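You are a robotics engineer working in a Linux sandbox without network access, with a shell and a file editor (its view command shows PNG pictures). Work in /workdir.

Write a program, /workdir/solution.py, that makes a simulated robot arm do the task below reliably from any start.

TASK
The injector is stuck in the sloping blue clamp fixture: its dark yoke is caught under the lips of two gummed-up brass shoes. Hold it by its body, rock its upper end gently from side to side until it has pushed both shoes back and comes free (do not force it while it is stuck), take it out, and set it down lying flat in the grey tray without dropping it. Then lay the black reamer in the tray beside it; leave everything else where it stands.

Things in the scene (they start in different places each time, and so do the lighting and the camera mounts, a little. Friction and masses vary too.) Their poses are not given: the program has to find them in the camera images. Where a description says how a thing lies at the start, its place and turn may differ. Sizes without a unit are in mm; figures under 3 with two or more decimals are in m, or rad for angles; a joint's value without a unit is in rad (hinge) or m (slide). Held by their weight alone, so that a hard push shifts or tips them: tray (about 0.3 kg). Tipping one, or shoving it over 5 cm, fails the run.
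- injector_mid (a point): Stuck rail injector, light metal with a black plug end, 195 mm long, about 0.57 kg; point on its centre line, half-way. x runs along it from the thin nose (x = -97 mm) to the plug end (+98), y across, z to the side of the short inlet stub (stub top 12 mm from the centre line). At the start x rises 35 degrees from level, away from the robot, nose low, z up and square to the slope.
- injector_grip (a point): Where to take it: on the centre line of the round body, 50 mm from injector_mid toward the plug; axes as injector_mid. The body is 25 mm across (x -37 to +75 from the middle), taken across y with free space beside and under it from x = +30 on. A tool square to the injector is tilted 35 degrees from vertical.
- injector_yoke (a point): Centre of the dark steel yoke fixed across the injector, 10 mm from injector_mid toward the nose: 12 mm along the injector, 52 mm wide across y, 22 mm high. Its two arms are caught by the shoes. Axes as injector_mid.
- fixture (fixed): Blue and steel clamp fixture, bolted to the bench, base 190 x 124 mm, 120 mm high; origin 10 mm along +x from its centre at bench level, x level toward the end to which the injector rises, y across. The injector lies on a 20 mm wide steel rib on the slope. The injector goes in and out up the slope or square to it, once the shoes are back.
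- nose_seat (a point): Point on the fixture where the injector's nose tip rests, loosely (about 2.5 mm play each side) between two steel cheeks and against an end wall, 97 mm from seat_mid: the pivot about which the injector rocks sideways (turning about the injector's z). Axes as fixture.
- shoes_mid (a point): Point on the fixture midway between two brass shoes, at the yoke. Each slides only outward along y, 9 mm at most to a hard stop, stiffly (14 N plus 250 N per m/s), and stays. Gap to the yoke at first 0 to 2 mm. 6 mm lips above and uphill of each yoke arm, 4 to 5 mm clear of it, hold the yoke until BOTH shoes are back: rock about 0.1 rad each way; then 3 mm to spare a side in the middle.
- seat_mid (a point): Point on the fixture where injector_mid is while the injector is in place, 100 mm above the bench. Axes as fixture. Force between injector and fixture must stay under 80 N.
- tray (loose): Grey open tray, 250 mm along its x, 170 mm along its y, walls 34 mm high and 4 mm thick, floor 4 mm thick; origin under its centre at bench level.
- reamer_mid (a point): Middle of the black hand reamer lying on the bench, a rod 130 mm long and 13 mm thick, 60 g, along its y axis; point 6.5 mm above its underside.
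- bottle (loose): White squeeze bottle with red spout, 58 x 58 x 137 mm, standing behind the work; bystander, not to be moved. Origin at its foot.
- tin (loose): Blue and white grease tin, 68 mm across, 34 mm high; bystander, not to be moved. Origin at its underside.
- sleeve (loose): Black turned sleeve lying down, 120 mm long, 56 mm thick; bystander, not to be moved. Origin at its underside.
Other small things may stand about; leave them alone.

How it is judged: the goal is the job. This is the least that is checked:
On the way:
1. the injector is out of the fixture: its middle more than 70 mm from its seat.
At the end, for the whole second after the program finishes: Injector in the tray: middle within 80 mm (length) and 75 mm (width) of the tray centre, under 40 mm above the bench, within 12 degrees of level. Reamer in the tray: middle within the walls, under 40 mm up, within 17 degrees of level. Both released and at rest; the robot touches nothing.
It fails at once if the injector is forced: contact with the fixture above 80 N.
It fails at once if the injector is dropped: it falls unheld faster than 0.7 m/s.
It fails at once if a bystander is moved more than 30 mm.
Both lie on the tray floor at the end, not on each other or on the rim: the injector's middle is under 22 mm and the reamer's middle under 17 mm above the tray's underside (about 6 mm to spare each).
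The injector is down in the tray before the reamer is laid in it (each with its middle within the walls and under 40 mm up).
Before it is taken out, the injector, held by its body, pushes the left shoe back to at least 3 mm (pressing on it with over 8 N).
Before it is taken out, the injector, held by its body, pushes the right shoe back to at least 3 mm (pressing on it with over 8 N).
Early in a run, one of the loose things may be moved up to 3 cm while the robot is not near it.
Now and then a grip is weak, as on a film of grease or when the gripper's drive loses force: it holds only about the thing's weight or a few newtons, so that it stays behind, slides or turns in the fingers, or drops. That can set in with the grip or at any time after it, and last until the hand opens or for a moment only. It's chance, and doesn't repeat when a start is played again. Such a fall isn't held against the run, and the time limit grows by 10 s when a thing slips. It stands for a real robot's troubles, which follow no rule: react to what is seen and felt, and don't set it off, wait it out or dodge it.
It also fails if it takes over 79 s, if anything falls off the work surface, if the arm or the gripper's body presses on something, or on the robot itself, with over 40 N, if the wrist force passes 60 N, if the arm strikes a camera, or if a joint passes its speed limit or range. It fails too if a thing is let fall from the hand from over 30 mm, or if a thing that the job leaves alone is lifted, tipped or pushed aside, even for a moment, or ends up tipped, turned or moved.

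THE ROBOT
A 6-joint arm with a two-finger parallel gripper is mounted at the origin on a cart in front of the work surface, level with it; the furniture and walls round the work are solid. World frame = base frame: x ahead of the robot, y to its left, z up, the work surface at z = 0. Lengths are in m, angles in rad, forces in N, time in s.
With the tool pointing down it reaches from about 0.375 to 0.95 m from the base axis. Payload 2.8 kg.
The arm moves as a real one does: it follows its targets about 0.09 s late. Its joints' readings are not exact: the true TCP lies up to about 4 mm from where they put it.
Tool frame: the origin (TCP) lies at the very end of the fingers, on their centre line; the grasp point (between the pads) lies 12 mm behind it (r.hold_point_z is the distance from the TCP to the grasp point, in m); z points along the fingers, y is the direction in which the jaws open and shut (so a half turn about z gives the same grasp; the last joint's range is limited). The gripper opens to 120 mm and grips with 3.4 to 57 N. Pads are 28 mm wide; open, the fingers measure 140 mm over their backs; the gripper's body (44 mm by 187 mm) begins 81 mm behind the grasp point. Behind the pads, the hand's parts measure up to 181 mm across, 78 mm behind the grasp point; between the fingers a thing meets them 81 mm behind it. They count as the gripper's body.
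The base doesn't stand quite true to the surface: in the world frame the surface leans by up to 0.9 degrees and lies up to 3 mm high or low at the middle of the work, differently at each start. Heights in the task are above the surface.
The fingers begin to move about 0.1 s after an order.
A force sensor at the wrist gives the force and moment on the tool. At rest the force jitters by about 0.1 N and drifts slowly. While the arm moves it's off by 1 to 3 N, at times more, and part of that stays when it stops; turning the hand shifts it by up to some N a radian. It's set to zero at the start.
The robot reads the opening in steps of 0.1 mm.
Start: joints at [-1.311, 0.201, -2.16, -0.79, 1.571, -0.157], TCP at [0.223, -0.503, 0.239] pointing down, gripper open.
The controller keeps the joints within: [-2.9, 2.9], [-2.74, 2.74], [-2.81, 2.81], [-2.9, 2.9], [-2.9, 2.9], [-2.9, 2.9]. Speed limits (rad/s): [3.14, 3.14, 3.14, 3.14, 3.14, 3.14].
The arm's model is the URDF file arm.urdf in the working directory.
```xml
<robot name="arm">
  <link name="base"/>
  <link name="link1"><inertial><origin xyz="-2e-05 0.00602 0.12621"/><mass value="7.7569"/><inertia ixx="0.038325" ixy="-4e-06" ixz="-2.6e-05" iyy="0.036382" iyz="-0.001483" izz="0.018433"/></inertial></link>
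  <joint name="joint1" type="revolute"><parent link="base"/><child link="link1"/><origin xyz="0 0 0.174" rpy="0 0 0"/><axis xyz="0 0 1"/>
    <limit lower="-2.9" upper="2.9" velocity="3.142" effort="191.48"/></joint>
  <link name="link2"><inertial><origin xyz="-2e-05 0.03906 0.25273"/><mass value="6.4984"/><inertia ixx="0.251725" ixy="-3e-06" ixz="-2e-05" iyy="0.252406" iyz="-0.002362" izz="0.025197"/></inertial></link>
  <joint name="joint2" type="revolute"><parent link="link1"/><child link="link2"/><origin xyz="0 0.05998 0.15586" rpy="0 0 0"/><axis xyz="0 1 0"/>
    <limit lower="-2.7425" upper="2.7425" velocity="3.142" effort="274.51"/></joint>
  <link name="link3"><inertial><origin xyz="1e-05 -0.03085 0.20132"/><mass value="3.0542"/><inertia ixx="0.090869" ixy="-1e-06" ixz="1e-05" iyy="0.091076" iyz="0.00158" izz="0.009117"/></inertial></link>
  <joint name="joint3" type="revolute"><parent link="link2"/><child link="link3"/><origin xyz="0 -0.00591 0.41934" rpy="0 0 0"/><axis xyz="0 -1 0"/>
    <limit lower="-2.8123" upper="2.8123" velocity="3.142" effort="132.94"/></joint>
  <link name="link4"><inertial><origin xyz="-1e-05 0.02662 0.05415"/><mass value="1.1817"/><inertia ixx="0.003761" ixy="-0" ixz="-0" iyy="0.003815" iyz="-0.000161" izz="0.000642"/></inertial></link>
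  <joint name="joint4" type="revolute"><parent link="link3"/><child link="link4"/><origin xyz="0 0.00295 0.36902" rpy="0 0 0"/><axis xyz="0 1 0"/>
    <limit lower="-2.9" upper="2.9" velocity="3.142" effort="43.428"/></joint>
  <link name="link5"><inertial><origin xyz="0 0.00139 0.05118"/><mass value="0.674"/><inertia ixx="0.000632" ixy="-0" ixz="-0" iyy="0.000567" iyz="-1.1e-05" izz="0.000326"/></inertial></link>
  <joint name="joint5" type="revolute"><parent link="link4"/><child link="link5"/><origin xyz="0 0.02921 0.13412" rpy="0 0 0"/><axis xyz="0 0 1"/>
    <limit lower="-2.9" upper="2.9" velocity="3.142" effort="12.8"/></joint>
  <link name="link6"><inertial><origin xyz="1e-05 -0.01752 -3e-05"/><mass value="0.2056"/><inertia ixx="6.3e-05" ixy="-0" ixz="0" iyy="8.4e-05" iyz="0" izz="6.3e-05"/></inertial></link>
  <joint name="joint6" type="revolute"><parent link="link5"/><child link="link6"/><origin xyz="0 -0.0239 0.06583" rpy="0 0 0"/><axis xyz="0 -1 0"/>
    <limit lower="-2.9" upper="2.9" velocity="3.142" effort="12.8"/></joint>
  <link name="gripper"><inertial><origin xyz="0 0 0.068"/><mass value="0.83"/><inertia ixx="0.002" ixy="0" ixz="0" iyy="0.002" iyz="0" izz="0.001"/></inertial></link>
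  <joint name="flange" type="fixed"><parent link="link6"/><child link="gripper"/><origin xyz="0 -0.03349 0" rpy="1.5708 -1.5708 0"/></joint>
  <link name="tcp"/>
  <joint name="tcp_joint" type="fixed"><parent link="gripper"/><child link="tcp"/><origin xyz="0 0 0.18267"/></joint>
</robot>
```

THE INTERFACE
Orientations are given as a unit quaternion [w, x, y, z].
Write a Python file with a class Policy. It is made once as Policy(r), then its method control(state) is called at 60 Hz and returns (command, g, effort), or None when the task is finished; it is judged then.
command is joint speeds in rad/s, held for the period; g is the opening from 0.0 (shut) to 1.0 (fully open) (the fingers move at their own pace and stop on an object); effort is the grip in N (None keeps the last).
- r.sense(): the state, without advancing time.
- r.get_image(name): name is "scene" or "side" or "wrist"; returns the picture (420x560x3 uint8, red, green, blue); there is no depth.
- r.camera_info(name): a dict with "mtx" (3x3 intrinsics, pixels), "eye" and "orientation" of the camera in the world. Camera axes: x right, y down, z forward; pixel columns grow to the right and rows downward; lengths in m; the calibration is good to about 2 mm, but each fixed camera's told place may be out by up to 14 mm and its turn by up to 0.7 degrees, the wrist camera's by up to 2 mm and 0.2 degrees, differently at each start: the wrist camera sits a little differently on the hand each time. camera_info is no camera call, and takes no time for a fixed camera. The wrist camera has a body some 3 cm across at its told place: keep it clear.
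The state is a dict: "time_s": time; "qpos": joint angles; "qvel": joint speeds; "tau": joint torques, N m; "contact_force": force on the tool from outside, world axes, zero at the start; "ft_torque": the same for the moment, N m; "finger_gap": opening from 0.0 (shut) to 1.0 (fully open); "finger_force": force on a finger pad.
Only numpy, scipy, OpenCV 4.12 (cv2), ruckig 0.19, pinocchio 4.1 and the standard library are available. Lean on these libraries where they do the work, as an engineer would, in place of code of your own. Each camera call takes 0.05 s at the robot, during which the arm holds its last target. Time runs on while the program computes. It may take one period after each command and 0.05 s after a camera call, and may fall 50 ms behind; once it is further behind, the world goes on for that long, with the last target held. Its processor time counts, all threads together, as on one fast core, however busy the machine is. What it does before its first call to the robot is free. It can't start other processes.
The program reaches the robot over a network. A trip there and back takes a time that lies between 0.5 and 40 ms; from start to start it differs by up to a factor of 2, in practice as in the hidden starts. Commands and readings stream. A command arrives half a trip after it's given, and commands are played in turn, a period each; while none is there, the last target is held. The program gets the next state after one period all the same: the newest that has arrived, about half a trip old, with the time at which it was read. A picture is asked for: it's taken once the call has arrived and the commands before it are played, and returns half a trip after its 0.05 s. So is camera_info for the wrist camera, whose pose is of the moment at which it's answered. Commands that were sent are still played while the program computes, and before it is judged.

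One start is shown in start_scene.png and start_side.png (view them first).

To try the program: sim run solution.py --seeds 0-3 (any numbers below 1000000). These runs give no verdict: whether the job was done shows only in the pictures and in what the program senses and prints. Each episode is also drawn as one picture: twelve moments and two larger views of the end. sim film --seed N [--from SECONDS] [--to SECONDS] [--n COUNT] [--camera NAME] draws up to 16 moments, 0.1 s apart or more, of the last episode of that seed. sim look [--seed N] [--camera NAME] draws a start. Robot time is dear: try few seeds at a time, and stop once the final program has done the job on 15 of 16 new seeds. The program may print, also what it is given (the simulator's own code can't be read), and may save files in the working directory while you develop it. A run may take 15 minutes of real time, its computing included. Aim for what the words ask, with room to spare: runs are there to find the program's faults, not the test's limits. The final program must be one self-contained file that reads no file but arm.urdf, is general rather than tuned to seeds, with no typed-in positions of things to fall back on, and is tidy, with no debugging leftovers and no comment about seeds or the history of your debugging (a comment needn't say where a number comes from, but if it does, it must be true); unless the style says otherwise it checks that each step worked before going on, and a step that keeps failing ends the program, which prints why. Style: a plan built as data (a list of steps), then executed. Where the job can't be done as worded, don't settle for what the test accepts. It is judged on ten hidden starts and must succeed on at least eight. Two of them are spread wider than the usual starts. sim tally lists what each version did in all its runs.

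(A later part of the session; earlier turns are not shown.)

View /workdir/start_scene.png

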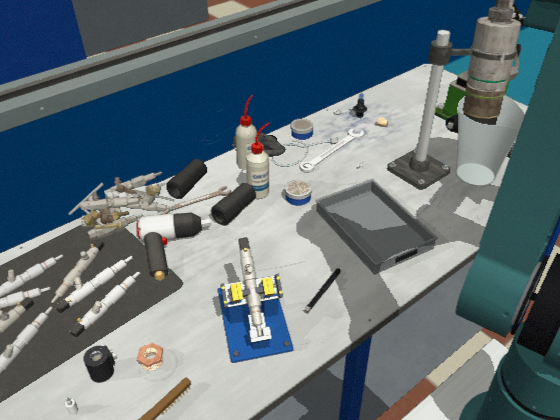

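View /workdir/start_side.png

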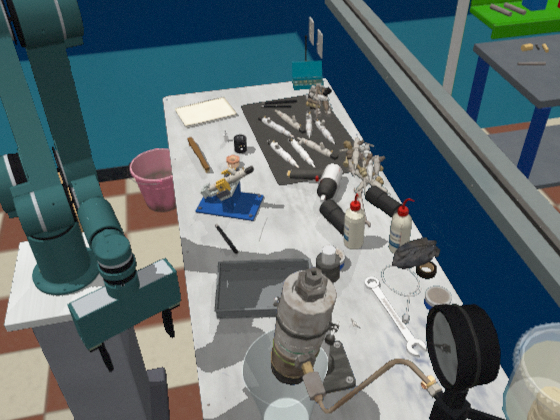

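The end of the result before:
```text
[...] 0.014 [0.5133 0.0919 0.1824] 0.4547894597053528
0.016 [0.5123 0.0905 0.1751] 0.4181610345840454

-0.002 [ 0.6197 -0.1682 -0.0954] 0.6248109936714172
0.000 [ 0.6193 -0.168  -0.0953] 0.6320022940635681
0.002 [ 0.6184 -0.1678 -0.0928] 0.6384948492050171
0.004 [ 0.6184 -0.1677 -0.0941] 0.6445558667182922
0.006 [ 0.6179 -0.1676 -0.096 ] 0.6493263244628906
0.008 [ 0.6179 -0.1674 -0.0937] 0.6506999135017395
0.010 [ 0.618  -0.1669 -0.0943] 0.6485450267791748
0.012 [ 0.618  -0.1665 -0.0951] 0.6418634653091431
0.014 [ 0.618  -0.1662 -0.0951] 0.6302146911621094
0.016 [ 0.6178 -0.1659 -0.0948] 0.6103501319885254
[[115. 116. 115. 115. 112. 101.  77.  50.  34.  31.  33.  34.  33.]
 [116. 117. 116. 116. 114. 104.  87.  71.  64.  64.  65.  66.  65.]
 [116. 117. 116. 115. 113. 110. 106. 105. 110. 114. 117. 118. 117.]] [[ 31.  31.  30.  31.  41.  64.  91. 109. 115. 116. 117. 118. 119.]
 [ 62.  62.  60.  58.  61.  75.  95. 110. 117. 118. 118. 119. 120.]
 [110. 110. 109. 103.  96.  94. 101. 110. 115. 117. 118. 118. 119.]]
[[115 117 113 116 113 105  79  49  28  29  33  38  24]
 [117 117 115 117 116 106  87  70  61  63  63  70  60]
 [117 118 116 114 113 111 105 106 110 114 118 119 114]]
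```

```bash
cd /workdir; python3 - <<'E'
s=open('dev/core.py').read()
a=s.index('def fit('); b=s.index('def best_fit')
s=s[:a]+'''def fit(shape, views, pose, spread, reaches, first=600):
    """Cross-entropy search for the pose near a guess that fits all views; returns (pose, match)."""
    rng = np.random.default_rng(0)
    spread, count = np.r_[spread, 0.0], first
    for reach in reaches:
        models = [shape(reach, to_local(pose, view.eye)) for view in views]
        scatter = np.diag(spread)
        for _ in range(8):
            poses = pose + rng.standard_normal((count, 6)) @ scatter
            poses[0] = pose
            scores = np.mean([match(m, v, poses) for m, v in zip(models, views)], axis=0)
            elite = poses[np.argsort(-scores)[:16]]
            pose, count = elite[0], 160
            variances, axes = np.linalg.eigh((elite - pose).T @ (elite - pose) / len(elite))
            scatter = (axes * np.sqrt(variances.clip(0))).T * (spread > 0)
        spread = 0.6 * spread
    return pose, float(scores.max())


'''+s[b:]
s=s.replace('(0, 0), 0.8)','(0, 0), 0.6)')
open('dev/core.py','w').write(s)
E
sed -i 's/v.rgb.mean(2)/v.rgb.max(2)/; s/g<72/g<76/' dev/f.py; OMP_NUM_THREADS=1 python3 dev/f.py
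```

```text
[0.513  0.093  0.0073 0.1724 0.     0.    ] 0.5146604776382446
48963.875
1096.0
2016.1875
4228.3125
[0.0751 0.0023 0.1321 0.0343 0.0479 0.002 ] [-200.5165   -7.2104  -22.9535   23.6779 -205.843    59.5857   28.5205  -21.723    20.2526   50.3644   76.9194   37.2299  -27.9219   25.62     63.2481    9.9372
   12.062   -20.8251   14.4008   29.7   ] mid [-0.0052  0.0023  0.0759]
[ 0.618  -0.1677  0.007  -0.0959  0.      0.    ] 0.5779854655265808
```

```bash
cd /workdir; python3 - <<'E'
s=open('dev/f.py').read()
s=s.replace("    n,lab=","    g[v.project(np.array([to_world(pose_of(to_world(fx,SEAT),fx[3],SLOPE),[.07,0,0])]))[0,1].astype(int)*4+120:]=200; g[cv2.resize(v.rgb[...,2]-v.rgb[...,0],None,fx=4,fy=4)>14]=200; g=cv2.morphologyEx(g,cv2.MORPH_CLOSE,np.ones((9,9))); n,lab=0,0\n    n,lab=").replace("g<76","g<78").replace("[[.086,0,0]]","[[.084,0,0.005]]").replace("v.rgb.max(2)","v.rgb.mean(2)")
s=s.replace("    P=(np.c_","    k=np.hypot(xx/4-c[0],yy/4-c[1])<.021*431/np.linalg.norm(v.eye-to_world(fx,[.07,0,.14]));xx=xx[k];yy=yy[k]\n    P=(np.c_")
open('dev/f.py','w').write(s)
E
OMP_NUM_THREADS=1 python3 dev/f.py
```

```text
[0.513  0.093  0.0073 0.1724 0.     0.    ] 0.5146604776382446
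1458.375
1109.25
2014.9375
1359.0625
[ 0.0823 -0.0016  0.1503  0.0682  0.0092  0.0074] [-0.4891  0.7143 -0.2197  0.9668 -0.1833 -0.4621  0.6501  0.266   0.8784 -0.3111 -0.4618  0.7408 -0.1649  0.3912 -0.5459  0.4651 -0.4568 -2.2455 -0.7323 -0.0807] mid [ 0.002  -0.0016  0.094 ]
[ 0.618  -0.1677  0.007  -0.0959  0.      0.    ] 0.5779854655265808
```

```bash
cd /workdir; python3 - <<'E'
s=open('dev/core.py').read()
s=s.replace('PLATE_TOP = 0.008 ','PLATE_TOP = 0.007 ').replace('[0.004, 0.0, 0.092])   ','[0.0035, 0.0, 0.093])  ')
a=s.index('def injector_edges'); b=s.index('def match')
s=s[:a]+'''def injector_edges(reach, eye=(0.0, 0.0, 1.0)):
    """The dark plug and yoke against their surroundings and against the light body."""
    def outline(start, end, normal, half_height, count):
        z = -half_height if np.dot(np.subtract(eye[:2], start), normal) > 0 else half_height
        return edge((*start, z), (*end, z), (*normal, 0), count, reach)

    parts = [outline((0.098, -0.005), (0.098, 0.005), (1, 0), 0.006, 3),
             edge((0.073, -0.006, 0.008), (0.073, 0.006, 0.008), (-1, 0, 0), 4, reach)]
    for s in (-1, 1):
        parts += [outline((0.078, s * 0.0093), (0.093, s * 0.0093), (0, s), 0.006, 4),
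                  outline((-0.016, s * 0.016), (-0.016, s * 0.023), (-1, 0), 0.01, 2),
                  outline((-0.004, s * 0.016), (-0.004, s * 0.023), (1, 0), 0.01, 2),
                  outline((-0.013, s * 0.026), (-0.007, s * 0.026), (0, s), 0.01, 2),
                  edge((-0.013, s * 0.006, 0.011), (-0.007, s * 0.006, 0.011), (0, -s, 0), 2, reach),
                  edge((0.005, s * 0.0125, 0), (0.050, s * 0.0125, 0), (0, s, 0), 4, reach, False, 0.5),
                  edge((-0.050, s * 0.0125, 0), (-0.025, s * 0.0125, 0), (0, s, 0), 3, reach, False, 0.5)]
        parts += [[[0.086, 0, 0, x, s * 0.004, 0.005, 1, 0.7]] for x in (-0.060, -0.035, 0.045, 0.060)]
        parts += [[[YOKE_X, s * 0.019, 0, x, 0, 0.005, 1, 0.7]] for x in (-0.035, 0.045)]
    return edges("light", 0.7, parts)


'''+s[b:]
s=s.replace('def scan(model, views, z, yaws, count=1, cell=0.004):','def scan(model, views, z, yaws, count=1, area=SEARCH_AREA, cell=0.004):').replace('x0, x1, y0, y1 = SEARCH_AREA','x0, x1, y0, y1 = area')
open('dev/core.py','w').write(s)
E
cat > dev/rest.py <<'E'


# ---------------------------------------------------------------- things and clearances

Thing = namedtuple("Thing", "name shape radius boxes grip_spots effort turn_range good_match")
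Grasp = namedtuple("Grasp", "in_thing opening")     # the hand's pose in the thing's frame

INJECTOR = Thing("injector", injector_edges, INJECTOR_RADIUS,
                 [((-0.097, -0.0125, -0.0125), (0.098, 0.0125, 0.0125)),
                  ((-0.016, -0.026, -0.011), (-0.004, 0.026, 0.011))],
                 (GRIP_X, 0.035, 0.022, 0.062), 55.0, 2 * np.pi, 0.45)
REAMER = Thing("reamer", reamer_edges, REAMER_RADIUS,
               [((-0.065, -0.0065, -0.0065), (0.065, 0.0065, 0.0065))],
               (0.0, -0.015, 0.015, -0.03, 0.03, -0.045, 0.045), 25.0, np.pi, 0.62)

FIXTURE_BOXES = [((-0.095, -0.062, -0.05), (0.095, 0.062, 0.004)),
                 ((-0.045, -0.076, -0.05), (0.035, 0.076, 0.095)),
                 ((-0.045, -0.055, -0.05), (0.025, 0.055, 0.118)),
                 ((-0.100, -0.022, -0.05), (-0.040, 0.022, 0.065))]
TRAY_BOXES = [((-0.127, y - 0.003, -0.05), (0.127, y + 0.003, TRAY_HEIGHT)) for y in (-0.084, 0.084)] + \
             [((x - 0.003, -0.087, -0.05), (x + 0.003, 0.087, TRAY_HEIGHT)) for x in (-0.124, 0.124)]
BOTTLE_BOXES = [((-0.035, -0.035, -0.2), (0.035, 0.035, 0.05))]
HAND_BODY = np.vstack([grid_points((-0.022, -0.094, 0.090), (0.022, 0.094, 0.090), 0.012),
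                       grid_points((-0.022, -0.094, 0.115), (0.022, 0.094, 0.140), 0.025),
                       grid_points((0.058, -0.030, 0.147), (0.090, 0.002, 0.147), 0.016)])


def hand_points(opening):
    finger = grid_points((-0.014, opening / 2, 0.0), (0.014, opening / 2 + 0.010, 0.075), 0.015)
    return np.vstack([finger, finger * [1, -1, 1], HAND_BODY])


def thing_points(thing):
    return np.vstack([grid_points(low, high, 0.015) for low, high in thing.boxes])


def clearance(points, obstacles):
    """Least distance from points to obstacles, each a pose and its boxes; negative inside."""
    least = np.inf
    for pose, boxes in obstacles:
        local, boxes = to_local(pose, points)[:, None], np.asarray(boxes)
        outside = np.maximum(boxes[:, 0] - local, local - boxes[:, 1])
        distance = np.linalg.norm(outside.clip(0), axis=2) + outside.max(2).clip(max=0)
        least = min(least, distance.min())
    return least


def hand_at(thing_pose, in_thing):
    """The hand's pose for a grasp, its yaw within a half turn of the arm's bearing."""
    position = to_world(thing_pose, in_thing[:3])
    return pose_from(rotation(thing_pose) @ rotation(in_thing), position, np.arctan2(position[1], position[0]))


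def grasp_on(thing_pose, hand, opening):
    return Grasp(pose_from(rotation(thing_pose).T @ rotation(hand), to_local(thing_pose, hand[:3])), opening)


# ---------------------------------------------------------------- the arm

class StepFailed(Exception):
    """A step's check did not hold."""


class GripLost(StepFailed):
    """The thing is no longer held, or had to be let go."""


class Arm:
    """Motion, feeling and looking.  The motions are generators that yield once a period."""

    def __init__(self, robot):
        self.robot = robot
        self.model = pin.buildModelFromUrdf("arm.urdf")
        self.data = self.model.createData()
        self.tcp = self.model.getFrameId("tcp")
        self.opening, self.effort = MAX_OPENING, 20.0
        self.speeds = np.zeros(6)
        self.state = self.joints = self.pose = None
        self.wrenches = deque(maxlen=10)
        self.zero = np.zeros(6)

    def update(self, state):
        self.state, self.speeds = state, np.zeros(6)
        self.wrenches.append(np.r_[state["contact_force"], state["ft_torque"]])
        if self.joints is None:
            self.resync()

    def resync(self):
        """Take the resting arm's readings as its commanded place."""
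        self.joints, self.pose = np.array(self.state["qpos"]), self.actual()

    def frame(self, joints):
        pin.framesForwardKinematics(self.model, self.data, joints)
        return self.data.oMf[self.tcp]

    def actual(self):
        frame = self.frame(np.asarray(self.state["qpos"]))
        near_yaw = self.state["qpos"][0] - self.state["qpos"][5]
        return pose_from(frame.rotation @ FINGERS_DOWN, frame.translation, near_yaw)

    def solve(self, pose, joints=None):
        if joints is None:
            bearing = np.arctan2(pose[1], pose[0])
            joints = np.array([bearing - 0.15, 0.3, -2.1, -0.85 - pose[4], np.pi / 2, bearing - 0.15 - pose[3]])
        goal = pin.SE3(rotation(pose) @ FINGERS_DOWN, pose[:3])
        for _ in range(30):
            error = pin.log6(self.frame(joints).actInv(goal)).vector
            if np.abs(error).max() < 1e-6:
                return joints
            jacobian = pin.computeFrameJacobian(self.model, self.data, joints, self.tcp)
            step = np.linalg.solve(jacobian.T @ jacobian + 1e-7 * np.eye(6), jacobian.T @ error)
            joints = joints + step / max(1.0, np.abs(step).max() / 0.4)
        return None

    def can_reach(self, *poses):
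        """Inside the joint ranges, with the wrist well away from the arm's own column."""
        for pose in poses:
            joints = self.solve(pose)
            if joints is None or np.any(np.abs(joints) > JOINT_RANGE - 0.1) or joints[2] > -0.4:
                return False
            self.frame(joints)
            wrist = self.data.oMi[4].translation
            if np.hypot(*wrist[:2]) < 0.19 and wrist[2] < 0.45:
                return False
        return True

    @property
    def gap(self):
        return self.state["finger_gap"] * MAX_OPENING

    def wrench(self, samples=2):
        return np.mean(list(self.wrenches)[-samples:], axis=0) - self.zero

    def tare(self):
        self.zero = np.mean(self.wrenches, axis=0)

    def servo(self, pose):
        joints = self.solve(pose, self.joints)
        if joints is None or np.any(np.abs(joints) > JOINT_RANGE - 0.02):
            raise StepFailed("the pose is out of reach")
        self.speeds = np.clip((joints - self.joints) / DT, -2.4, 2.4)
        self.joints, self.pose = self.joints + self.speeds * DT, pose
        yield

    def wait(self, seconds):
        for _ in range(round(seconds / DT)):
            yield

    def move(self, goal, speed=0.45, accel=1.3, turn_speed=1.5, watch=None, max_force=22.0):
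        """Straight, minimum-jerk move that stops if the hand meets something."""
        start, before = self.pose, self.wrench(6)[:3]
        distance, turn = np.linalg.norm(goal[:3] - start[:3]), np.linalg.norm(goal[3:] - start[3:])
        joints = self.solve(goal)
        swing = 0.0 if joints is None else np.abs(joints - self.joints).max()
        duration = max(1.88 * distance / speed, np.sqrt(5.8 * distance / accel), 1.88 * turn / turn_speed,
                       np.sqrt(turn / turn_speed * 1.5), 1.88 * swing / 1.7, DT)
        for u in np.linspace(0, 1, int(np.ceil(duration / DT)) + 1)[1:]:
            yield from self.servo(start + (goal - start) * u ** 3 * (10 - 15 * u + 6 * u * u))
            if np.linalg.norm(self.wrench()[:3] - before) > max_force:
                yield from self.back_off(start)
                raise StepFailed("the hand met something")
            if watch:
                watch()

    def back_off(self, towards):
        start, way = self.pose, towards - self.pose
        way = way * min(1.0, 0.012 / max(np.linalg.norm(way[:3]), 1e-6))
        for u in np.linspace(0, 1, 20)[1:]:
            yield from self.servo(start + way * (1 - (1 - u) ** 2))
        yield from self.wait(0.15)

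    def touch_down(self, depth, force, watch=None):
        """Creep down until something pushes back; returns whether it did."""
        yield from self.wait(0.25)
        self.tare()
        lowest = self.pose[2] - depth
        while self.pose[2] > lowest:
            pushed = self.wrench()[2] / force
            if pushed > 1:
                return True
            yield from self.servo(shifted(self.pose, (0, 0, -0.011 * np.clip(1.2 - pushed, 0.3, 1) * DT)))
            if watch:
                watch()
        return False

    def open_to(self, opening):
        self.opening, self.effort = opening, 20.0
        for _ in range(round(1.5 / DT)):
            if abs(self.gap - opening) < 0.002:
                return
            yield

    def close(self, effort):
        """Shut the jaws, giving way sideways so that they centre on the thing."""
        self.tare()
        self.opening, self.effort = 0.0, min(effort, 15.0)
        jaw_axis, gaps = rotation(self.pose)[:, 1], deque(maxlen=10)
        for tick in range(round(2.0 / DT)):
            sideways = self.wrench()[:3] @ jaw_axis
            give = 0.0012 * (sideways - np.clip(sideways, -1.5, 1.5))
            yield from self.servo(shifted(self.pose, jaw_axis * give * DT))
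            gaps.append(self.gap)
            if tick > 20 and np.ptp(gaps) < 0.0003 and abs(sideways) < 4.0:
                break
        self.effort = effort
        yield from self.wait(0.3)

    def picture(self):
        yield from self.wait(0.3)
        image = self.robot.get_image("wrist")
        return View(image, self.robot.camera_info("wrist"), self.actual(), self.gap)


# ---------------------------------------------------------------- the job

Step = namedtuple("Step", "name action args retry_from after_loss")

PLAN = [
    Step("survey the bench", "survey", (), None, None),
    Step("measure the fixture", "measure_fixture", (), "survey the bench", None),
    Step("grip the injector", "grip", (INJECTOR,), "check the injector", "check the injector"),
    Step("rock the injector free", "rock", (), None, "check the injector"),
    Step("take the injector out", "take_out", (), "rock the injector free", "check the injector"),
    Step("carry the injector to the tray", "carry", (INJECTOR,), None, "check the injector"),
    Step("lay the injector down", "lay", (INJECTOR,), "carry the injector to the tray", "check the injector"),
    Step("check the injector", "check", (INJECTOR,), "grip the injector", None),
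    Step("find the reamer", "locate", (REAMER,), None, None),
    Step("grip the reamer", "grip", (REAMER,), "check the reamer", "check the reamer"),
    Step("carry the reamer to the tray", "carry", (REAMER,), None, "check the reamer"),
    Step("lay the reamer down", "lay", (REAMER,), "carry the reamer to the tray", "check the reamer"),
    Step("check the reamer", "check", (REAMER,), "grip the reamer", None),
]
MAX_FAILURES = 4

CAMERA_IN_HAND = np.array([0.074, -0.014, 0.163])
CAMERA_TILT = np.radians(15.3)               # the camera looks back at the fingers
SAFE_HEIGHT = 0.185
STOP_FORCE = 27.0                            # on a shoe: well over its friction, so it is at its stop


class Policy:
    def __init__(self, r):
        self.arm = Arm(r)
        self.fixture = self.tray = None
        self.bottles = []
        self.poses = {}                      # last known pose of the injector and the reamer
        self.grasp = self.seat_grip = self.spot = None
        self.held_gap = 0.0
        self.seated, self.stuck = True, True
        self.program = self.execute(PLAN)

    def control(self, state):
        arm = self.arm
        arm.update(state)
        try:
            next(self.program)
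        except StopIteration:
            return None
        return arm.speeds, arm.opening / MAX_OPENING, arm.effort

    def execute(self, plan):
        names, failures, index = [step.name for step in plan], Counter(), 0
        while index < len(plan):
            step = plan[index]
            try:
                yield from getattr(self, step.action)(*step.args)
                index += 1
            except StepFailed as failure:
                failures[step.name] += 1
                print(f"{self.arm.state['time_s']:.1f} s, {step.name}: {failure}")
                if failures[step.name] >= MAX_FAILURES:
                    print(f"Stopping: '{step.name}' keeps failing.")
                    return
                resume = step.after_loss if isinstance(failure, GripLost) else step.retry_from
                index = names.index(resume or step.name)
        print("Done: the injector and the reamer lie in the tray.")

    # ------------------------------------------------------------ looking

    def look(self, target, height=0.36, aside=0.0):
        """Picture of a target from about straight above, or from a little to one side."""
        arm = self.arm
        bearing = np.arctan2(target[1], target[0])
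        yaw = bearing + np.clip(wrap(target[3] - bearing, np.pi), -0.5, 0.5)
        for ahead in (0.0, 0.04, 0.08, 0.12):
            eye = to_world(pose_of([*target[:2], height], yaw), (ahead, aside, 0))
            pitch = CAMERA_TILT - np.arctan2(ahead, height - target[2]) - 0.05
            pose = pose_of(np.zeros(3), yaw, pitch, -0.7 * aside / (height - target[2]))
            pose[:3] = eye - rotation(pose) @ CAMERA_IN_HAND
            if arm.can_reach(pose):
                break
        yield from self.withdraw()
        yield from arm.move(pose)
        return (yield from arm.picture())

    def withdraw(self):
        """Rise clear of the work with an empty hand, and open it out of the camera's way."""
        arm = self.arm
        if arm.pose[2] < SAFE_HEIGHT - 0.02:
            yield from arm.move(at_height(arm.pose, SAFE_HEIGHT))
        arm.opening = MAX_OPENING

    def overview(self):
        """Two pictures from high up, of the near and the far part of the bench."""
        views = []
        yield from self.withdraw()
        for pitch in (0.22, 0.55):
            pose = pose_of(np.zeros(3), 0.0, pitch)
            pose[:3] = np.array([0.45, -0.03, 0.64]) - rotation(pose) @ CAMERA_IN_HAND
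            yield from self.arm.move(pose, speed=0.6)
            views.append((yield from self.arm.picture()))
        self.arm.resync()
        return views[::-1]

    def survey(self):
        views = yield from self.overview()
        spread = (0.005, 0.005, 0, 0.03, 0)
        guesses = scan(plate_edges(0.005), views, PLATE_TOP, np.radians(np.arange(-70, 71, 5)))
        self.fixture, fixture_match = best_fit(plate_edges, views, guesses, spread, (0.003,))
        guesses = scan(tray_edges(0.006), views, 0.0, np.radians(np.arange(-90, 90, 4)), 4)
        self.tray, tray_match = best_fit(tray_edges, views, guesses, spread, (0.004, 0.002))
        self.poses[REAMER.name], _ = self.search(REAMER, views, SEARCH_AREA)
        self.bottles = [pose_of(cap) for cap in red_caps(views[0])]
        if fixture_match < 0.12 or tray_match < 0.2:
            raise StepFailed("the fixture or the tray is not to be seen")

    def measure_fixture(self):
        views = []
        for aside in (0.06, -0.06) if self.fixture[1] < 0 else (-0.06, 0.06):
            views.append((yield from self.look(self.fixture, 0.40, aside)))
        self.fixture, quality = fit(plate_edges, views, self.fixture, (0.004, 0.004, 0.005, 0.02, 0),
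                                    (0.004, 0.002, 0.0012))
        self.poses[INJECTOR.name] = self.seat()
        _, injector_match = fit(injector_edges, views, self.seat(), (0.002, 0.002, 0.002, 0.01, 0), (0.003,))
        if quality < 0.2 or injector_match < 0.25:
            raise StepFailed("the fixture and its injector do not match the pictures")

    def seat(self):
        return pose_of(to_world(self.fixture, SEAT), self.fixture[3], SLOPE)

    def measure_tray(self, views):
        """Find the tray again near where it was, since it may have been moved."""
        x, y, z, yaw = self.tray[:4]
        guesses = scan(tray_edges(0.005), views, z, yaw + np.radians(np.arange(-15, 16, 3)), 3,
                       (x - 0.05, x + 0.05, y - 0.05, y + 0.05))
        tray, quality = best_fit(tray_edges, views, [self.tray] + guesses, (0.004, 0.004, 0.003, 0.02, 0),
                                 (0.003, 0.0015))
        if quality < 0.25:
            raise StepFailed("the tray does not match the picture")
        self.tray = tray

    def search(self, thing, views, area):
        """The best match for a thing lying anywhere in an area, on the bench or up on the fixture."""
        yaws = np.arange(0, thing.turn_range, 0.09)
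        guesses = scan(thing.shape(0.005), views, thing.radius, yaws, 4, area)
        if area is not SEARCH_AREA:
            guesses += scan(thing.shape(0.005), views, 0.09, yaws, 2, area)
        return best_fit(thing.shape, views, guesses, (0.004, 0.004, 0.008, 0.05, 0.1), (0.004,))

    def locate(self, thing):
        """Find a thing in space from two pictures: where it was last, near there, or anywhere."""
        pose = self.poses[thing.name]
        for attempt in range(2):
            if attempt:
                pose, _ = self.search(thing, (yield from self.overview()), SEARCH_AREA)
            height = 0.36 + 0.6 * pose[2]
            first = 0.05 if self.arm.pose[1] > pose[1] else -0.05
            views = [(yield from self.look(pose, height, first)), (yield from self.look(pose, height, -first))]
            guesses = [pose, self.seat()] if thing is INJECTOR else [pose, pose + [0, 0, 0, np.pi, -2 * pose[4], 0]]
            spread = (0.005, 0.005, 0.005, 0.05, 0.05)
            found, quality = best_fit(thing.shape, views, guesses, spread, (0.004,))
            if quality < thing.good_match + 0.15:
                x, y = pose[:2]
                other, _ = self.search(thing, views[:1], (x - 0.15, x + 0.15, y - 0.15, y + 0.15))
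                other, other_quality = fit(thing.shape, views, other, (0.006, 0.006, 0.015, 0.06, 0.2),
                                           (0.005, 0.004), first=3000)
                if other_quality > quality:
                    found, quality = other, other_quality
            if quality > thing.good_match:
                self.poses[thing.name], _ = fit(thing.shape, views, found, 0.5 * np.array(spread), (0.003, 0.002))
                return views
        raise StepFailed(f"the {thing.name} is not to be seen")

    def check(self, thing):
        """Look where a thing is; it must lie flat on the tray's floor."""
        views = yield from self.locate(thing)
        pose = self.poses[thing.name]
        if thing is INJECTOR:
            offset = to_local(self.seat(), pose[:3])
            self.seated = np.linalg.norm(offset) < 0.014 and abs(pose[4] - SLOPE) < 0.15
        if np.linalg.norm(pose[:2] - self.tray[:2]) < 0.15:
            self.measure_tray(views)
        ends = to_local(self.tray, to_world(pose, [(thing.boxes[0][0][0], 0, 0), (thing.boxes[0][1][0], 0, 0)]))
        if np.any(np.abs(ends[:, :2]) > TRAY_HALF):
            raise StepFailed(f"the {thing.name} is not in the tray")
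        if ends[:, 2].mean() - TRAY_WALL - thing.radius > 0.007 or abs(pose[4]) > 0.13:
            raise StepFailed(f"the {thing.name} does not lie flat on the tray's floor")

    # ------------------------------------------------------------ choosing grasps and places

    def obstacles(self, thing):
        found = [(self.tray, TRAY_BOXES)] + [(bottle, BOTTLE_BOXES) for bottle in self.bottles]
        if thing is REAMER:
            found.append((self.poses[INJECTOR.name], INJECTOR.boxes))
        return found + [(self.fixture, FIXTURE_BOXES)]

    def choose(self, options, obstacles):
        """The reachable option with most room for its cost; each is (cost, hand, points, result)."""
        rated = []
        for cost, hand, points, result in options:
            cost += 0.001 * abs(hand[3] - self.arm.pose[3])
            rated.append((min(clearance(points, obstacles), 0.016) - cost, len(rated), hand, result))
        for _, _, hand, result in sorted(rated, reverse=True):
            if self.arm.can_reach(hand, at_height(hand, SAFE_HEIGHT)):
                return result
        raise StepFailed("no pose for the hand is within reach")

    def loose_grasp(self, thing, pose):
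        options = []
        for x, flip, tilt, spare in product(thing.grip_spots, (0, np.pi), (0, -0.2, 0.2, -0.4, 0.4), (0.018, 0.010)):
            in_thing = pose_of((x, 0, 0.002 - thing.radius + 0.014 * abs(np.sin(tilt))), flip, tilt)
            grasp, hand = Grasp(in_thing, 2 * thing.radius + spare), hand_at(pose, in_thing)
            cost = 0.08 * abs(x - thing.grip_spots[0]) + 0.012 * abs(tilt) + 0.7 * (0.018 - spare)
            options.append((cost, hand, to_world(hand, hand_points(grasp.opening)), grasp))
        return self.choose(options, self.obstacles(thing))

    def seat_grasp(self):
        """Square to the injector, or more upright where that would fold the arm too far."""
        for tilt in (0.0, -0.12, -0.24, -0.36):
            in_thing = pose_of((GRIP_X, 0, 0), 0, tilt)
            in_thing[:3] = to_world(in_thing, (0, 0, -0.0105))
            hand = hand_at(self.seat(), in_thing)
            if self.arm.can_reach(hand, shifted(hand, (0, 0, 0.06))):
                break
        return hand

    def tray_spot(self, thing):
        """Where in the tray the held thing is to lie."""
        if thing is INJECTOR:
            spots = product((0.0, -0.008, 0.008), (-0.030, 0.030), (0, np.pi))
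        else:
            spots = list(product((0.0, -0.03, 0.03), np.linspace(-0.06, 0.06, 13), (0, np.pi)))
            spots += product((-0.09, -0.07, 0.07, 0.09), (0.0,), (-np.pi / 2, np.pi / 2))
        options, own, fingers = [], thing_points(thing), hand_points(2 * thing.radius + 0.012)
        for x, y, yaw in spots:
            spot = pose_of(to_world(self.tray, (x, y, TRAY_WALL + thing.radius)), self.tray[3] + yaw)
            hand = hand_at(spot, self.grasp.in_thing)
            points = np.vstack([to_world(hand, fingers), to_world(spot, own)])
            options.append((0.02 * abs(x) + 0.01 * abs(y), hand, points, spot))
        return self.choose(options, self.obstacles(thing))

    # ------------------------------------------------------------ handling

    def grip(self, thing):
        arm, pose = self.arm, self.poses[thing.name]
        in_seat = thing is INJECTOR and self.seated
        if in_seat:
            hand = self.seat_grasp() if self.seat_grip is None else self.seat_grip
            pose, opening, on_floor = self.seat(), 0.055, False
        else:
            on_floor = pose[2] - thing.radius < self.tray[2] + 0.014 and abs(pose[4]) < 0.1
            pose = pose_of(pose[:3], pose[3], 0.0 if on_floor else pose[4])
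            in_thing, opening = self.loose_grasp(thing, pose)
            hand = hand_at(pose, in_thing)
        yield from self.withdraw()
        arm.opening = opening
        yield from arm.move(at_height(hand, max(SAFE_HEIGHT - 0.02, hand[2] + 0.06)))
        yield from arm.open_to(opening)
        if on_floor:
            yield from arm.move(shifted(hand, (0, 0, 0.005)), speed=0.25, max_force=12.0)
            if not (yield from arm.touch_down(0.020, 4.0)):
                raise StepFailed("the fingers did not find the surface")
            pose = at_height(pose, pose[2] + arm.actual()[2] + 0.0015 - hand[2])
            yield from arm.move(at_height(arm.pose, arm.actual()[2] + 0.0015))
        else:
            yield from arm.move(hand, speed=0.15, max_force=12.0)
        yield from arm.wait(0.25)
        self.grasp = grasp_on(pose, arm.pose, opening)
        yield from arm.close(thing.effort)
        self.held_gap = arm.gap
        if abs(arm.gap - 2 * thing.radius) > 0.005:
            yield from self.let_go(f"the jaws stopped at {1000 * arm.gap:.0f} mm")
        if in_seat:
            self.seat_grip = arm.pose

    def let_go(self, why):
        yield from self.arm.open_to(self.grasp.opening)
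        raise GripLost(why)

    def still_held(self, thing):
        """A check, for use while moving, that the jaws have not shut on nothing."""
        def watch():
            if self.arm.gap < 0.5 * self.held_gap:
                position = to_world(self.arm.actual(), (-self.grasp.in_thing[0], 0, 0))
                self.poses[thing.name] = pose_of([*position[:2], thing.radius], self.arm.pose[3])
                raise GripLost(f"the {thing.name} slipped out of the fingers")
        return watch

    def rock(self):
        """Swing the injector about its nose to each shoe's stop, then to midway between them."""
        if not (self.seated and self.stuck):
            return
        arm, seat = self.arm, self.seat()
        _, across, normal = rotation(seat).T
        start = arm.pose
        pivot = to_world(seat, (NOSE_X, 0, 0)) + across * to_local(seat, start[:3])[1]
        angle, lift, stops = 0.0, 0.0, []

        def hand(turn):
            return turned(shifted(start, normal * lift), pivot, normal * turn)

        for side in (1, -1):
            while side * angle < 0.17:
                force = arm.wrench()[:3]
                load = -side * force @ across
                if load > STOP_FORCE:
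                    break
                free = stops and angle > 0.03
                angle += side * DT * (0.25 if free else 0.09) * np.clip((STOP_FORCE + 3 - load) / 10, 0.25, 1)
                pressing = force @ normal
                lift += 0.0005 * (pressing - np.clip(pressing, -5, 3)) * DT
                yield from arm.servo(hand(angle))
            stops.append(angle)
        yield from arm.move(hand(np.mean(stops)), speed=0.05, max_force=50.0)
        self.seat_grip = arm.pose
        if stops[0] - stops[1] < 0.18:
            raise StepFailed("the shoes are not both back")
        self.stuck = False

    def take_out(self):
        arm = self.arm
        yield from arm.wait(0.25)
        yield from arm.move(shifted(arm.pose, (0, 0, 0.045)), speed=0.04, max_force=20.0, watch=self.still_held(INJECTOR))
        yield from arm.wait(0.3)
        self.seated = False

    def carry(self, thing):
        """Lift the thing level and bring it over its place in the tray."""
        arm, watch = self.arm, self.still_held(thing)
        gently = dict(speed=0.35, accel=0.9, turn_speed=1.0, watch=watch)
        level = hand_at(pose_of(np.zeros(3)), self.grasp.in_thing)
        yield from arm.move(pose_of([*arm.pose[:2], SAFE_HEIGHT], arm.pose[3], *level[4:]), **gently)
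        spot = self.tray_spot(thing)
        yield from arm.move(at_height(hand_at(spot, self.grasp.in_thing), SAFE_HEIGHT), **gently)
        if thing is INJECTOR:
            self.measure_tray([(yield from arm.picture())])
            spot = self.tray_spot(thing)
        self.spot = spot

    def lay(self, thing):
        arm, watch = self.arm, self.still_held(thing)
        hand = hand_at(self.spot, self.grasp.in_thing)
        if np.linalg.norm(hand[:2] - arm.pose[:2]) > 0.01 or abs(hand[3] - arm.pose[3]) > 0.1:
            yield from arm.move(at_height(hand, arm.pose[2]), watch=watch)
        yield from arm.move(shifted(hand, (0, 0, 0.010)), speed=0.2, watch=watch, max_force=10.0)
        if not (yield from arm.touch_down(0.025, 5.0, watch)):
            raise StepFailed("the tray's floor was not felt")
        self.poses[thing.name] = self.spot
        yield from arm.open_to(self.held_gap + 0.012)
        yield from arm.wait(0.1)
E
cat > dev/tail.py <<'E'

# ---- development wrapper
import pickle, glob, time
np.set_printoptions(precision=4,suppress=True,linewidth=170)
_P=Policy; _fit=fit; _pic=Arm.picture; SH=[]; _bf=best_fit; QUIET=[0]
def fit(shape,views,*a,**k):
    r=_fit(shape,views,*a,**k)
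    if not QUIET[0]: print('     fit',shape.__name__,r[0][:5],'%.2f'%r[1])
    return r
def best_fit(shape,*a):
    QUIET[0]=1; r=_bf(shape,*a); QUIET[0]=0; print('     best',shape.__name__,r[0][:5],'%.2f'%r[1]); return r
_V=View
class View(_V):
    def __init__(s,*a): SH.append(a); super().__init__(*a)
class Policy(_P):
    def __init__(s,r):
        s.log=[]; s.marks=[]; s.cur=None; s.t0=0
        for n in {p.action for p in PLAN}:
            def w(*a,n=n,f=getattr(s,n)):
                t=s.arm.state['time_s']; print('  %.1f'%t,n,*[x.name for x in a]); s.marks.append((t,n)); s.cur=n+''.join(' '+x.name for x in a); s.t0=t
                return f(*a)
            setattr(s,n,w)
        super().__init__(r)
    def inject(s,st,o): return o
    def control(s,st):
        o=None
        try:
            o=super().control(st)
            if o is not None: o=s.inject(st,o)
            a=s.arm
            s.log.append(np.r_[st['time_s'],a.pose,a.actual(),st['contact_force'],st['ft_torque'],a.gap,st['finger_force'],a.effort,st['qpos']])
        finally:
            if o is None:
                fn='data/r_%d_%d.pkl'%(time.time()%1e6,np.random.default_rng().integers(100)); print(fn, 'max q',np.abs(np.array(s.log)[:,-6:]).max(0))
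                pickle.dump(dict(shots=SH,log=np.array(s.log),marks=s.marks,fixture=s.fixture,tray=s.tray,poses=s.poses,bottles=s.bottles),open(fn,'wb'))
        return o
E
sed -i 's/^from collections import namedtuple/from collections import Counter, deque, namedtuple/' dev/core.py
cat dev/core.py dev/rest.py > solution.py; rm dev/rest.py; cat solution.py dev/tail.py > dev/run.py; sim run dev/run.py --seeds 1
```

```text
seed 1: ran (45.36 s, 1.92 s of it while the program computed)
  peaks (forces smoothed over 0.04 s; joint_speed as a share of its limit): {'wrist_N': 24.36, 'joint_speed': 0.55}
  printed:
      0.0 survey
         best plate_edges [ 0.4994 -0.1375  0.007   0.0553  0.    ] 0.64
         best tray_edges [ 0.4959  0.2472  0.     -0.0464  0.    ] 0.64
         best reamer_edges [0.5135 0.079  0.0357 0.6731 0.2269] 0.88
      3.2 measure_fixture
         fit plate_edges [ 0.4996 -0.1369  0.0062  0.0541  0.    ] 0.59
         fit injector_edges [ 0.5035 -0.1372  0.1011  0.0458  0.6109] 0.56
      6.4 grip injector
      9.5 rock
      15.1 take_out
      17.8 carry injector
         best tray_edges [ 0.494   0.2308 -0.0008 -0.0471  0.    ] 0.52
      21.7 lay injector
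      25.3 check injector
      25.3 locate injector
         best injector_edges [ 0.4973  0.2622  0.015  -0.0446  0.0456] 0.57
         best injector_edges [0.4962 0.2597 0.0144 6.2063 0.1375] 0.59
         fit injector_edges [0.4974 0.262  0.0125 6.2405 0.0829] 0.57
         fit injector_edges [0.4965 0.2609 0.016  6.2348 0.0272] 0.50
         best tray_edges [ 0.4879  0.2257  0.0034 -0.0454  0.    ] 0.59
      28.1 locate reamer
         best reamer_edges [0.5174 0.0842 0.017  0.6944 0.0227] 0.76
         best reamer_edges [0.5099 0.0865 0.0505 0.7383 0.2926] 0.81
         fit reamer_edges [0.5173 0.0842 0.0176 0.6971 0.0203] 0.76
         fit reamer_edges [ 0.5146  0.0816  0.0066  0.6871 -0.0035] 0.67
      30.9 grip reamer
      34.9 carry reamer
      37.3 lay reamer
      41.0 check reamer
      41.0 locate reamer
         best reamer_edges [ 0.482   0.1933  0.0227  3.0936 -0.009 ] 0.75
         best reamer_edges [ 0.4841  0.1795  0.1139 -0.1608  0.6738] 0.80
         fit reamer_edges [ 0.4835  0.1793  0.115  -0.1461  0.6429] 0.45
         fit reamer_edges [0.4763 0.1936 0.0087 3.0983 0.0019] 0.69
         best tray_edges [ 0.4877  0.2222  0.0034 -0.0412  0.    ] 0.67
    Done: the injector and the reamer lie in the tray.
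    data/r_217303_14.pkl max q [1.3116 0.9692 2.6094 2.3896 1.9309 0.862 ]
seed 1 drawn, picture: /workdir/pics/film_4_1.png
1 run
```

View /workdir/pics/film_4_1.png

```bash
cd /workdir; cat > dev/plot.py <<'E'
import sys,pickle,numpy as np,cv2
sys.path.insert(0,'.')
from solution import *
D=pickle.load(open(sys.argv[1],'rb'));L=D['log']
t0,t1=(float(sys.argv[2]),float(sys.argv[3])) if len(sys.argv)>2 else (0,L[-1,0])
L=L[(L[:,0]>=t0)&(L[:,0]<=t1)];t=L[:,0]
R=rotation(L[:,7:13]); F=np.einsum('nij,ni->nj',R,L[:,13:16]); M=np.einsum('nij,ni->nj',R,L[:,16:19])
P=[('F world',L[:,13:16]),('F hand',F),('M hand',M),('gap mm, ff, effort',np.c_[L[:,19].clip(0,.06)*1e3,L[:,20],L[:,21]]),('actual-cmd mm',((L[:,7:10]-L[:,1:4])*1e3).clip(-4,4)),('z',L[:,[3,9]]*1e3)]
W,H=1700,200;O=[]
for n,Y in P:
    im=np.full((H,W,3),255,np.uint8);lo,hi=Y.min(),Y.max()+1e-9
    X=lambda t:((t-t0)/(t1-t0)*(W-60)+55)
    for v in np.linspace(lo,hi,5): y=int(H-8-(v-lo)/(hi-lo)*(H-20)); cv2.line(im,(55,y),(W,y),(225,)*3);cv2.putText(im,'%.2f'%v,(0,y+4),0,.42,(0,0,0))
    for k in np.arange(np.ceil(t0),t1): cv2.line(im,(int(X(k)),0),(int(X(k)),H),(235,)*3);cv2.putText(im,'%d'%k,(int(X(k)),H-2),0,.35,(0,0,0))
    for y,c in zip(Y.T,[(0,0,255),(0,150,0),(255,0,0)]): cv2.polylines(im,[np.c_[X(t),H-8-(y-lo)/(hi-lo)*(H-20)].astype(np.int32)],False,c,1,cv2.LINE_AA)
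    cv2.putText(im,n,(60,14),0,.5,(0,0,0));O.append(im)
cv2.imwrite('m.png',np.vstack(O))
E
python3 dev/plot.py data/r_217303_14.pkl 6 42
```

View /workdir/m.png

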